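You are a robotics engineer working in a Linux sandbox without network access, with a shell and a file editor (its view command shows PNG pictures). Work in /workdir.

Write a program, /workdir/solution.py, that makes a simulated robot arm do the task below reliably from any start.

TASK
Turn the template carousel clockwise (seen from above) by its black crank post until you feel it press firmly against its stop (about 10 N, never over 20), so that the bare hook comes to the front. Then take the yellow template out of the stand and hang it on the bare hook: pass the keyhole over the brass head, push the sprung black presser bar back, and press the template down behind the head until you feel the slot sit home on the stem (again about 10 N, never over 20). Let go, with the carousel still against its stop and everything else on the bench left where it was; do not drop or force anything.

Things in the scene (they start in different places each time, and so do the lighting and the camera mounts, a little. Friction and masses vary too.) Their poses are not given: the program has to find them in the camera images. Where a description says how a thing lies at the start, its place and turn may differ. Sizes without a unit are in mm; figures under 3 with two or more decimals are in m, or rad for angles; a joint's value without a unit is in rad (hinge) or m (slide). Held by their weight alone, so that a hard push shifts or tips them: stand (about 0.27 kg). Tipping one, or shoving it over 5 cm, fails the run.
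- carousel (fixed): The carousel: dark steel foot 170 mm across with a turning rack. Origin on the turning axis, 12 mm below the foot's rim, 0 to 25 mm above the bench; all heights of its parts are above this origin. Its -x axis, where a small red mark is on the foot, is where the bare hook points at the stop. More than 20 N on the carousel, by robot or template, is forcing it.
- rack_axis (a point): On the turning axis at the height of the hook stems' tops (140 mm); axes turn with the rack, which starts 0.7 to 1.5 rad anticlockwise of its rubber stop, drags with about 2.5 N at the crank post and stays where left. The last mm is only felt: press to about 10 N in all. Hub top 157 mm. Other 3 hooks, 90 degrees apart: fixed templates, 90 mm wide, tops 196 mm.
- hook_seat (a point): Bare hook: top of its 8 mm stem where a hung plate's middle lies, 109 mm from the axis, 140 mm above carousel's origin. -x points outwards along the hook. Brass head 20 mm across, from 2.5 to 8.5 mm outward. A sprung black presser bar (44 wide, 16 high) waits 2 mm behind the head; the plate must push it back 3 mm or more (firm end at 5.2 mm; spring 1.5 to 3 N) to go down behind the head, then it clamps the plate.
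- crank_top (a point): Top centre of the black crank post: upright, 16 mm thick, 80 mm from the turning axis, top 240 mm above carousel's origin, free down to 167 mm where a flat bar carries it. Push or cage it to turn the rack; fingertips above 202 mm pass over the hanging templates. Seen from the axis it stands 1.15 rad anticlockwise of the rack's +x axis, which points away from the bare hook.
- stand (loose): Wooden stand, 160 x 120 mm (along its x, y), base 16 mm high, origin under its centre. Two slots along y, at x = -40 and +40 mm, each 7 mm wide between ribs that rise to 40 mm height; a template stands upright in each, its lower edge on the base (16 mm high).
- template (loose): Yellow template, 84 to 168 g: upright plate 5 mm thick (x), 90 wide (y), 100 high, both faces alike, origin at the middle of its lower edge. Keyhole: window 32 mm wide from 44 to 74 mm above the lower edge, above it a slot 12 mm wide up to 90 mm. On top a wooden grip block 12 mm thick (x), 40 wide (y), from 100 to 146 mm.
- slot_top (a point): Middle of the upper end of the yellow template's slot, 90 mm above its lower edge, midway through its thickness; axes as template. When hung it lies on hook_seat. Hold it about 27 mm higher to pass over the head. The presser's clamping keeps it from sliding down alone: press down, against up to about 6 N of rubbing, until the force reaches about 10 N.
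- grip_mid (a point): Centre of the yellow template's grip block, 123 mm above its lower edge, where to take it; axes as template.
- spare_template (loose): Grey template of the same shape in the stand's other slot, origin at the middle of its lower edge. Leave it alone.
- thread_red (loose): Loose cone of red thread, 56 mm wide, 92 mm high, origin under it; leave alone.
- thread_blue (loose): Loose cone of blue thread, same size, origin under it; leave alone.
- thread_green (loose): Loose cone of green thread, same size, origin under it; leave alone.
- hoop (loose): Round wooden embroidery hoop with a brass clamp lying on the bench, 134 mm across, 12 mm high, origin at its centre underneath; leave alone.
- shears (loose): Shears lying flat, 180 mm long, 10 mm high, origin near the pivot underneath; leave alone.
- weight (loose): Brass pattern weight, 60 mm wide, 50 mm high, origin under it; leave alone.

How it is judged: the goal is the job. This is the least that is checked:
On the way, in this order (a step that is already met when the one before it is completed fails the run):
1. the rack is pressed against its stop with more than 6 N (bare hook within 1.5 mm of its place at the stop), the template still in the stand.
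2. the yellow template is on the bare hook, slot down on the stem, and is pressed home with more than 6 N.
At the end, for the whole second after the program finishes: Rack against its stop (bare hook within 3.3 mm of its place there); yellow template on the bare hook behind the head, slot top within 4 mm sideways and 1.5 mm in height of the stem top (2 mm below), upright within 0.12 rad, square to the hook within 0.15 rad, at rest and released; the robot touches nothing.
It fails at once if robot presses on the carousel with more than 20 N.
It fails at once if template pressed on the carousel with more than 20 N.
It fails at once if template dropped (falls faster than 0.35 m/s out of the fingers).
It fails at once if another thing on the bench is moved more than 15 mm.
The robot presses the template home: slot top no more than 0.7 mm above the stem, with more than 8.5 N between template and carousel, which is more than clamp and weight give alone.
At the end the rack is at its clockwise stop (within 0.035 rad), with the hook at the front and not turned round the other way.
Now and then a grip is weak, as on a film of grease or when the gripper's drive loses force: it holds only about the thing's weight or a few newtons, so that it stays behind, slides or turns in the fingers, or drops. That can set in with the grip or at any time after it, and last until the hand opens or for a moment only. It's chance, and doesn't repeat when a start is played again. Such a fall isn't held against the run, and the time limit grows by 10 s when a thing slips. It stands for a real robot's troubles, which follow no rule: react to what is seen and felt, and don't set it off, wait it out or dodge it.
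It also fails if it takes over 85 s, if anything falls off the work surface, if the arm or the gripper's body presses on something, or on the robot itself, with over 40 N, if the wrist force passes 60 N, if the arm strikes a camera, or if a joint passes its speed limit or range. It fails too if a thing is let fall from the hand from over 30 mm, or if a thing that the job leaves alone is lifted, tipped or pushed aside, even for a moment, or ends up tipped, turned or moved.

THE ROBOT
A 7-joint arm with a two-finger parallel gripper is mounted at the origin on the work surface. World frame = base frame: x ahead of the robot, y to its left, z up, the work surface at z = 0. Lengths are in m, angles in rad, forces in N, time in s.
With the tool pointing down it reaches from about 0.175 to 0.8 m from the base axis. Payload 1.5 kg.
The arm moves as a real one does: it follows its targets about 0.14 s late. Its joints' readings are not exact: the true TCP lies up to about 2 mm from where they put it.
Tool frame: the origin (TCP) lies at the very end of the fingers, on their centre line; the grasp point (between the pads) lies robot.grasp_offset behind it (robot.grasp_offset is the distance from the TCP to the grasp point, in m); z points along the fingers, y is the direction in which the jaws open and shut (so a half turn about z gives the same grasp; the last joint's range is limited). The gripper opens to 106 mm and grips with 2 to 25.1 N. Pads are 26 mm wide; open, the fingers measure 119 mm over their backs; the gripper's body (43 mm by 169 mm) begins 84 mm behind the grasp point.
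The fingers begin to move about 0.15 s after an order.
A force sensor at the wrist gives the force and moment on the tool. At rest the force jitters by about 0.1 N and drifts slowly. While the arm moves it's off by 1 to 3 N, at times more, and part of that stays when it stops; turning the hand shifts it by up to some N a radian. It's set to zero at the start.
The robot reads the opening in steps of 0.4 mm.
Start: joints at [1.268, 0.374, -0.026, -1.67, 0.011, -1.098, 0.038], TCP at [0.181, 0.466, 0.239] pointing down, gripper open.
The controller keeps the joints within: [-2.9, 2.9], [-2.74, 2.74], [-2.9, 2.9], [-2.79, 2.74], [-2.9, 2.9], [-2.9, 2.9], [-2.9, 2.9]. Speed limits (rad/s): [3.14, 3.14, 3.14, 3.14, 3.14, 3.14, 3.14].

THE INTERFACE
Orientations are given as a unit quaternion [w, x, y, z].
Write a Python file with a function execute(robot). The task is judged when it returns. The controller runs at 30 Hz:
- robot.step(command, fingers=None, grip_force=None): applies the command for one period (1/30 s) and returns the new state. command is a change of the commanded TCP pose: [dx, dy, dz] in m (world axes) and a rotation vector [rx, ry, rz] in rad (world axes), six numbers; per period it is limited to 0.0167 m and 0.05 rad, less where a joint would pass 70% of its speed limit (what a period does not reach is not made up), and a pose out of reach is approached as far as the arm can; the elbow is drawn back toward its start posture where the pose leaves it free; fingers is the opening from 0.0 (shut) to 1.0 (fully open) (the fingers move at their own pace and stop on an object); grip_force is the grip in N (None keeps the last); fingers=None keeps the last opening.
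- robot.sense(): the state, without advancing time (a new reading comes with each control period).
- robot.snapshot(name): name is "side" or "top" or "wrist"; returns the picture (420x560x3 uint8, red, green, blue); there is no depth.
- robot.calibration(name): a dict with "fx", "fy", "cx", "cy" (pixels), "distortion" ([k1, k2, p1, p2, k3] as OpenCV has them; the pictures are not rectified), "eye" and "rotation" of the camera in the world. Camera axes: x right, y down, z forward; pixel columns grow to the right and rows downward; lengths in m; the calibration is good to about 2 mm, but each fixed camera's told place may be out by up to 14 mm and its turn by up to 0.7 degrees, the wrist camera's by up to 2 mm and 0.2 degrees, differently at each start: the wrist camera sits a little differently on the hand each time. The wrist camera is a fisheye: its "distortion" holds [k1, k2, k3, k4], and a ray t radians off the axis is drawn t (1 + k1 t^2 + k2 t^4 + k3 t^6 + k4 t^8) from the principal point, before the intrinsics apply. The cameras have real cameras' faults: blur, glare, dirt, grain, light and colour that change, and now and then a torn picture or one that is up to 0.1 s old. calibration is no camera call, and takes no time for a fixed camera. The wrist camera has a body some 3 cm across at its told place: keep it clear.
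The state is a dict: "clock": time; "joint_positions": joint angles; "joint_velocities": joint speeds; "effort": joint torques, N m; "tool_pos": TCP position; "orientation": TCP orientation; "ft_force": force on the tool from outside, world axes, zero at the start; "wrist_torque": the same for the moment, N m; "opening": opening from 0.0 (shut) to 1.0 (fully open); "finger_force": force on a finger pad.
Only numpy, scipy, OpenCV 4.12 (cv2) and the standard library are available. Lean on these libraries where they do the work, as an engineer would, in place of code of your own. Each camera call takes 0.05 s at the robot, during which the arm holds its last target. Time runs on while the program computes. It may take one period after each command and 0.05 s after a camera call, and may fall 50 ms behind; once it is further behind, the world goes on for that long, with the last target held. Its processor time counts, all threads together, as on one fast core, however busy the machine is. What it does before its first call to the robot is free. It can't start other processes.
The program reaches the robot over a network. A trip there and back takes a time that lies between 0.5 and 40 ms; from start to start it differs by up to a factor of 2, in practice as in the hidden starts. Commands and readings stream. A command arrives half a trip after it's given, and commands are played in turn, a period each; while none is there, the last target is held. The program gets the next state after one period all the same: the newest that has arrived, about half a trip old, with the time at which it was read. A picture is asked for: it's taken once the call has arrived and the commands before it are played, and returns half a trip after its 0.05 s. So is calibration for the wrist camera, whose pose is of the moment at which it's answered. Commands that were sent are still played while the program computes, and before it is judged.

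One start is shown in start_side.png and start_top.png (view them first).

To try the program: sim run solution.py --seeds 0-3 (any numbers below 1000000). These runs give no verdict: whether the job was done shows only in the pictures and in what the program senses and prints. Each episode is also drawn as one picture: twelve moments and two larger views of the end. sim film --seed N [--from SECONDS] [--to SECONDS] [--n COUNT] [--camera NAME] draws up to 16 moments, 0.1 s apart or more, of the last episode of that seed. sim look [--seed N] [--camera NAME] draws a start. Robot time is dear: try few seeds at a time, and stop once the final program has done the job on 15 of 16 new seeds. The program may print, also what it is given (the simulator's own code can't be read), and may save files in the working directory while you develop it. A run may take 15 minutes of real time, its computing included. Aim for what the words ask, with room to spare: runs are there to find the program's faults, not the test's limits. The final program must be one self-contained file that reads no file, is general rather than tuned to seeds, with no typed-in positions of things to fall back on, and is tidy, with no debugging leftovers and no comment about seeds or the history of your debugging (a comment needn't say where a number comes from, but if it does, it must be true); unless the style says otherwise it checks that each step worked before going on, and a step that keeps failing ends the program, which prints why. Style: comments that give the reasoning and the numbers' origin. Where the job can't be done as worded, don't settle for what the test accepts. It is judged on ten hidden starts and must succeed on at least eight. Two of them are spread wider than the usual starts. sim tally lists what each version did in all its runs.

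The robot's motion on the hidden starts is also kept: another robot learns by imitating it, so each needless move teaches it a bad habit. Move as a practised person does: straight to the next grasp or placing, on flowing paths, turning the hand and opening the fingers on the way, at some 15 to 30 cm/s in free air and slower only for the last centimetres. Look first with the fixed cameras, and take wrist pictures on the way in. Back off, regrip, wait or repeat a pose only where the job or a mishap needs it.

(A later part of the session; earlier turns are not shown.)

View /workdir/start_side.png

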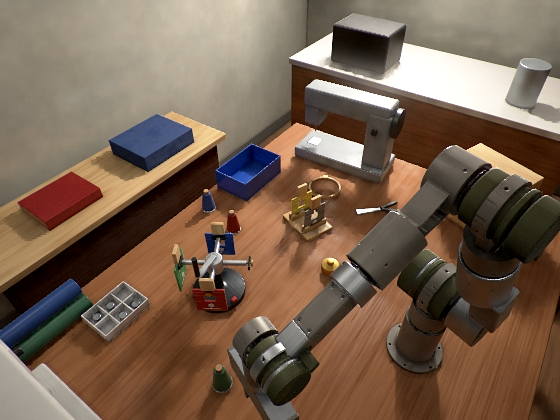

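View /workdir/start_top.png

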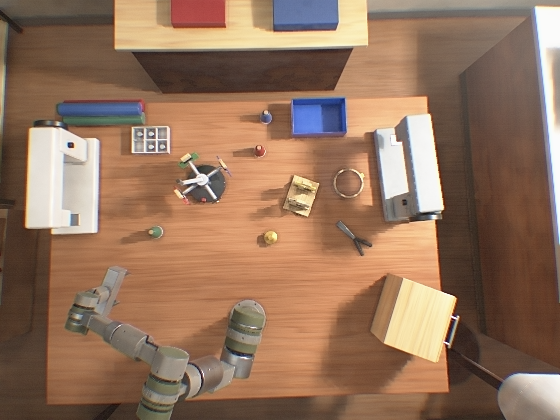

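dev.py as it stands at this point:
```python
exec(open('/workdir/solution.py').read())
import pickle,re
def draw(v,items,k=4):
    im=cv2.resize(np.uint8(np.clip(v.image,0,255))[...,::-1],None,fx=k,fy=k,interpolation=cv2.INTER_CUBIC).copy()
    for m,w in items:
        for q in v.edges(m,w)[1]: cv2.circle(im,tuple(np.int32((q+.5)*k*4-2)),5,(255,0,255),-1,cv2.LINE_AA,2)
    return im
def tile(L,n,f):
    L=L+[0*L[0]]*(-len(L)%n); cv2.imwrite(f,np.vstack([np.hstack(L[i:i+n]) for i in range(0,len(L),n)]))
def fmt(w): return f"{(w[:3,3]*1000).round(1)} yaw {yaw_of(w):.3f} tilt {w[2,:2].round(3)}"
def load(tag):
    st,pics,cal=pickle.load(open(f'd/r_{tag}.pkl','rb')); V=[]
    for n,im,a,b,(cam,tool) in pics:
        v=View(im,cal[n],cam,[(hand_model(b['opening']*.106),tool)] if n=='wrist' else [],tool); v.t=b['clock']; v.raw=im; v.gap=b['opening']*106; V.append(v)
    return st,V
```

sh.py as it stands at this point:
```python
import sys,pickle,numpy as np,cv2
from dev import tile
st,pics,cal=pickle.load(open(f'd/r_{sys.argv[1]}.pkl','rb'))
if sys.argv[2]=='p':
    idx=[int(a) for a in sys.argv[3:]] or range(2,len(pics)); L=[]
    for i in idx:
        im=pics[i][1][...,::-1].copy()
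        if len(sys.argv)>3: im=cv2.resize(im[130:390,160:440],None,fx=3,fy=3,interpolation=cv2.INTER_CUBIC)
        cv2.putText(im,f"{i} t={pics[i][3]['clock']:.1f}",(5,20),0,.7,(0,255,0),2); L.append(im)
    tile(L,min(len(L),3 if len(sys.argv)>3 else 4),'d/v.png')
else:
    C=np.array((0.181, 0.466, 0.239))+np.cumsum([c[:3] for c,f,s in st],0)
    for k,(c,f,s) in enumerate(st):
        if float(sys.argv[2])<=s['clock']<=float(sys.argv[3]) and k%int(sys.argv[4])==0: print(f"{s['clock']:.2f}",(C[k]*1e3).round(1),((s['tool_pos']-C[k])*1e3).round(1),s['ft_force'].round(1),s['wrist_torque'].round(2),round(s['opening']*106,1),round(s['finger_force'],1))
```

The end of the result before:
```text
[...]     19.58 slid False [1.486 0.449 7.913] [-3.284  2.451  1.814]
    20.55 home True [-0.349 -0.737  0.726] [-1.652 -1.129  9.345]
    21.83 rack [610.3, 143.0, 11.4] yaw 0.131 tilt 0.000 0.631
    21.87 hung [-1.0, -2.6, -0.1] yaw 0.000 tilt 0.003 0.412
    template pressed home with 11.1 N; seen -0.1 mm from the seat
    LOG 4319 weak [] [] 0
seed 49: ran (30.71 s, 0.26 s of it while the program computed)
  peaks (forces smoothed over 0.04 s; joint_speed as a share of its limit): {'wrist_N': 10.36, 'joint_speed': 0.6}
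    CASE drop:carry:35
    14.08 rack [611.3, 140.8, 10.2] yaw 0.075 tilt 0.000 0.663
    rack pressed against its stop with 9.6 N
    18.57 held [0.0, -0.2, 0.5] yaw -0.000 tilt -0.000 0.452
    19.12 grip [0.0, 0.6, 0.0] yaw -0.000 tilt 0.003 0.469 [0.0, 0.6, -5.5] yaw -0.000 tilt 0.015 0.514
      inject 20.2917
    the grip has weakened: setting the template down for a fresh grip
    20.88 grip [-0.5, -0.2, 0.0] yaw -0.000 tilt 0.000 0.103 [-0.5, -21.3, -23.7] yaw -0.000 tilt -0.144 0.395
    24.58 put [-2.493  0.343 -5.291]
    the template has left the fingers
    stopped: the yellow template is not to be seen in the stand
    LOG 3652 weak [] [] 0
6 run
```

```bash
cd /workdir; grep -E "stands|coarse" o3 | cut -c1-150; cat > t14.py <<'E'
from dev import *
L=[]
for tag in ('5ff7','3652','88c0','eb4d'):
    st,V=load(tag); R=finish(survey(V[:2],RACK_OUTLINE,.012,np.arange(-.2,2.45,.1)))
    view=V[0]; rack,_=finish(fit(view,RACK_OUTLINE,R[0],UPRIGHT_DOUBT,(2,1.5,1.5)))
    yaws = yaw_of(rack) - np.arange(0.36, 1.7, 0.02)
    points = rack[:3, 3] + np.c_[-0.074 * np.cos(yaws), -0.074 * np.sin(yaws), 0 * yaws + 0.017]
    seen = view.shows(points) & ~RACK.hides(apply(inv(rack), view.eye), apply(inv(rack), points))
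    print(tag,fmt(rack),''.join('01'[int(s)] for s in seen),(view.sample(view.project(points)[None])[0] @ [1, -2, 1]).astype(int).tolist())
    c=view.project(rack[None,:3,3])[0].astype(int); im=draw(view,[],8)
    for q in view.project(points)[::3]: cv2.circle(im,tuple(np.int32((q+.5)*8)),1,(0,255,0),-1)
    L.append(im[(c[1]-35)*8:(c[1]+35)*8,(c[0]-40)*8:(c[0]+30)*8])
tile(L,4,'d/v.png')
E
python3 t14.py; python3 sh.py eb4d 28.2 28.9 1
```

View /workdir/d/v.png

```text
    0.16 coarse [606.0, 91.0, 12.0] yaw 1.100 tilt 0.000 [606.0, 77.0, 12.0] yaw 1.100 tilt 0.000
    0.96 stands [494.0, -259.0, 0.0] yaw 0.100 tilt 0.000 [480.0, -280.0, 0.0] yaw 0.200 tilt 0.000 -0.04 stop 0.288
    0.16 coarse [641.0, 112.0, 12.0] yaw 1.300 tilt 0.000 [634.0, 140.0, 12.0] yaw 1.300 tilt 0.000
    0.88 stands [508.0, -175.0, 0.0] yaw -0.100 tilt 0.000 [501.0, -133.0, 0.0] yaw -0.100 tilt 0.000 -0.04 stop 0.196
    0.17 coarse [648.0, 49.0, 12.0] yaw 1.500 tilt 0.000 [648.0, 77.0, 12.0] yaw 1.500 tilt 0.000
    0.99 stands [466.0, -161.0, 0.0] yaw 0.200 tilt 0.000 [473.0, -147.0, 0.0] yaw 0.200 tilt 0.000 0.04 stop 0.041
    0.20 coarse [648.0, 182.0, 12.0] yaw 1.200 tilt 0.000 [627.0, 168.0, 12.0] yaw 1.200 tilt 0.000
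    0.96 stands [508.0, -280.0, 0.0] yaw 0.300 tilt 0.000 [480.0, -287.0, 0.0] yaw 0.300 tilt 0.000 0.04 stop -0.246
    0.16 coarse [627.0, 126.0, 12.0] yaw 1.300 tilt 0.000 [620.0, 147.0, 12.0] yaw 1.300 tilt 0.000
    0.93 stands [571.0, -329.0, 0.0] yaw -0.100 tilt 0.000 [571.0, -308.0, 0.0] yaw -0.100 tilt 0.000 0.04 stop 0.12
    0.20 coarse [613.0, 140.0, 12.0] yaw 1.300 tilt 0.000 [613.0, 140.0, 12.0] yaw 1.300 tilt 0.000
    1.06 stands [396.0, -231.0, 0.0] yaw -0.100 tilt 0.000 [396.0, -224.0, 0.0] yaw 0.000 tilt 0.000 0.04 stop 0.052
5ff7 [648.4 179.7  14.3] yaw 1.234 tilt [0. 0.] 1111111111111111111111111111111111111111111111111111111111111111111 [-9, -9, -10, -10, -11, -10, -9, -8, -7, -7, -8, -8, -8, -8, -7, -7, -8, -7, -7, -7, -6, -7, -7, -7, -7, -7, -7, -7, -7, -8, -8, -7, -6, -6, -6, -6, -6, -6, -6, -6, -5, -5, -4, -2, 0, 1, 6, 10, 14, 20, 27, 33, 38, 43, 48, 50, 51, 53, 53, 51, 50, 46, 42, 38, 33, 29, 25]
3652 [612.5 139.2  10.4] yaw 1.292 tilt [0. 0.] 1111111111111111111111111111111111111111111111111111111111111111111 [1, 1, 1, 1, 1, 0, 0, 0, 0, 0, 0, 0, 1, 1, 1, 1, 1, 1, 1, 1, 1, 1, 1, 2, 2, 3, 3, 3, 3, 5, 6, 8, 12, 17, 22, 28, 35, 42, 50, 57, 64, 71, 76, 82, 86, 85, 83, 81, 76, 71, 64, 57, 48, 40, 33, 26, 20, 18, 16, 14, 16, 18, 20, 24, 28, 32, 35]
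88c0 [635.8 102.   13.2] yaw 1.532 tilt [ 0. -0.] 1111111111111111111111111111111111111111111111111111111111111111100 [7, 7, 8, 8, 8, 8, 8, 9, 9, 9, 9, 10, 10, 10, 9, 9, 8, 8, 8, 7, 7, 7, 8, 8, 8, 8, 7, 7, 7, 7, 7, 7, 7, 7, 7, 8, 8, 8, 8, 9, 10, 12, 14, 19, 24, 29, 36, 44, 52, 60, 68, 75, 82, 88, 94, 97, 98, 98, 96, 90, 85, 79, 69, 59, 46, 30, 13]
eb4d [646.5  52.2   9.4] yaw 1.521 tilt [ 0. -0.] 1111111111111111111111111111111111111111111111111111111111111110000 [4, 5, 4, 3, 3, 3, 3, 3, 3, 4, 4, 4, 3, 3, 3, 3, 3, 3, 3, 3, 4, 4, 4, 4, 4, 3, 3, 3, 4, 4, 4, 4, 4, 3, 2, 2, 2, 2, 3, 4, 6, 6, 10, 13, 17, 23, 29, 35, 43, 51, 59, 67, 75, 84, 91, 96, 101, 106, 106, 107, 107, 102, 98, 88, 56, 26, 1]
28.20 [532.7  57.2 167.4] [1.2 0.5 1.4] [-1.2 -0.   0.1] [ 0.03  0.21 -0.03] 11.9 25.0
28.23 [532.7  57.3 167.1] [1.2 0.4 1.4] [-0.6  0.  -0.3] [ 0.03  0.18 -0.04] 11.9 25.0
28.27 [532.7  57.3 166.8] [1.2 0.3 1.4] [-0.8  0.   0.1] [ 0.03  0.13 -0.03] 11.9 25.0
28.30 [532.7  57.3 166.5] [1.2 0.3 1.4] [-0.5 -0.4  0.2] [ 0.02  0.1  -0.03] 11.9 25.0
28.33 [532.7  57.3 166.2] [1.2 0.2 1.5] [-0.6  0.   1.8] [ 0.06  0.12 -0.02] 11.9 25.0
28.37 [532.7  57.3 166. ] [1.1 0.2 1.7] [-0.7 -0.1  2.5] [ 0.05  0.16 -0.03] 11.9 25.0
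28.40 [532.7  57.4 165.7] [1.1 0.2 1.9] [-0.8 -0.1  3.4] [ 0.05  0.19 -0.03] 11.9 25.0
28.43 [532.7  57.4 165.5] [1.2 0.1 2. ] [-1.2  0.2  5.1] [ 0.07  0.26 -0.03] 11.9 25.0
28.47 [532.7  57.4 165.4] [1.2 0.1 2.2] [-1.4  0.   6.1] [ 0.09  0.3  -0.03] 11.9 25.0
28.50 [532.7  57.4 165.3] [1.2 0.1 2.2] [-1.5  0.   7.5] [ 0.09  0.35 -0.03] 11.9 25.0
28.53 [532.7  57.5 165.2] [1.2 0.1 2.3] [-2.1  0.1  8.4] [ 0.1   0.42 -0.04] 11.9 25.0
28.57 [532.7  57.5 165.2] [1.2 0.1 2.2] [-2.1  0.1  9. ] [ 0.1   0.45 -0.03] 11.9 25.0
28.60 [532.7  57.5 165.2] [1.2 0.1 2.2] [-2.2  0.3  9.4] [ 0.1   0.48 -0.04] 11.9 25.0
28.63 [532.7  57.5 165.2] [1.2 0.1 2.2] [-2.3  0.2  9.9] [ 0.1   0.5  -0.04] 11.9 25.0
28.67 [532.7  57.5 165.2] [1.2 0.1 2.2] [-2.3  0.2  9.8] [ 0.09  0.51 -0.03] 11.9 25.0
28.70 [532.7  57.5 165.2] [1.2 0.1 2.2] [-2.3  0.5  9.8] [ 0.1   0.53 -0.03] 11.9 25.0
28.73 [532.7  57.5 165.2] [1.9 0.1 1.6] [ 2.1 -0.7 -0.6] [-0.   -0.19 -0.01] 13.3 0.0
28.77 [532.7  57.5 165.2] [1.2 0.2 0.2] [ 0.4 -0.1 -0.6] [ 0.   -0.01  0.  ] 18.0 0.0
28.80 [532.7  57.5 165.2] [ 0.1  0.1 -0.9] [-0.6 -0.8 -0.9] [-0.02  0.07  0.01] 24.1 0.0
28.83 [532.7  57.5 165.7] [-0.2  0.1 -1.6] [-0.8 -0.5 -0.7] [-0.01  0.04 -0.  ] 30.6 0.0
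28.87 [532.7  57.5 167.2] [ 0.2  0.1 -2.8] [-0.4 -0.6 -0.1] [-0.01 -0.01  0.01] 37.8 0.0
28.90 [532.7  57.5 169.4] [ 0.3  0.2 -5. ] [ 0.3 -0.3  0.3] [-0.   -0.03  0.  ] 41.8 0.0
```

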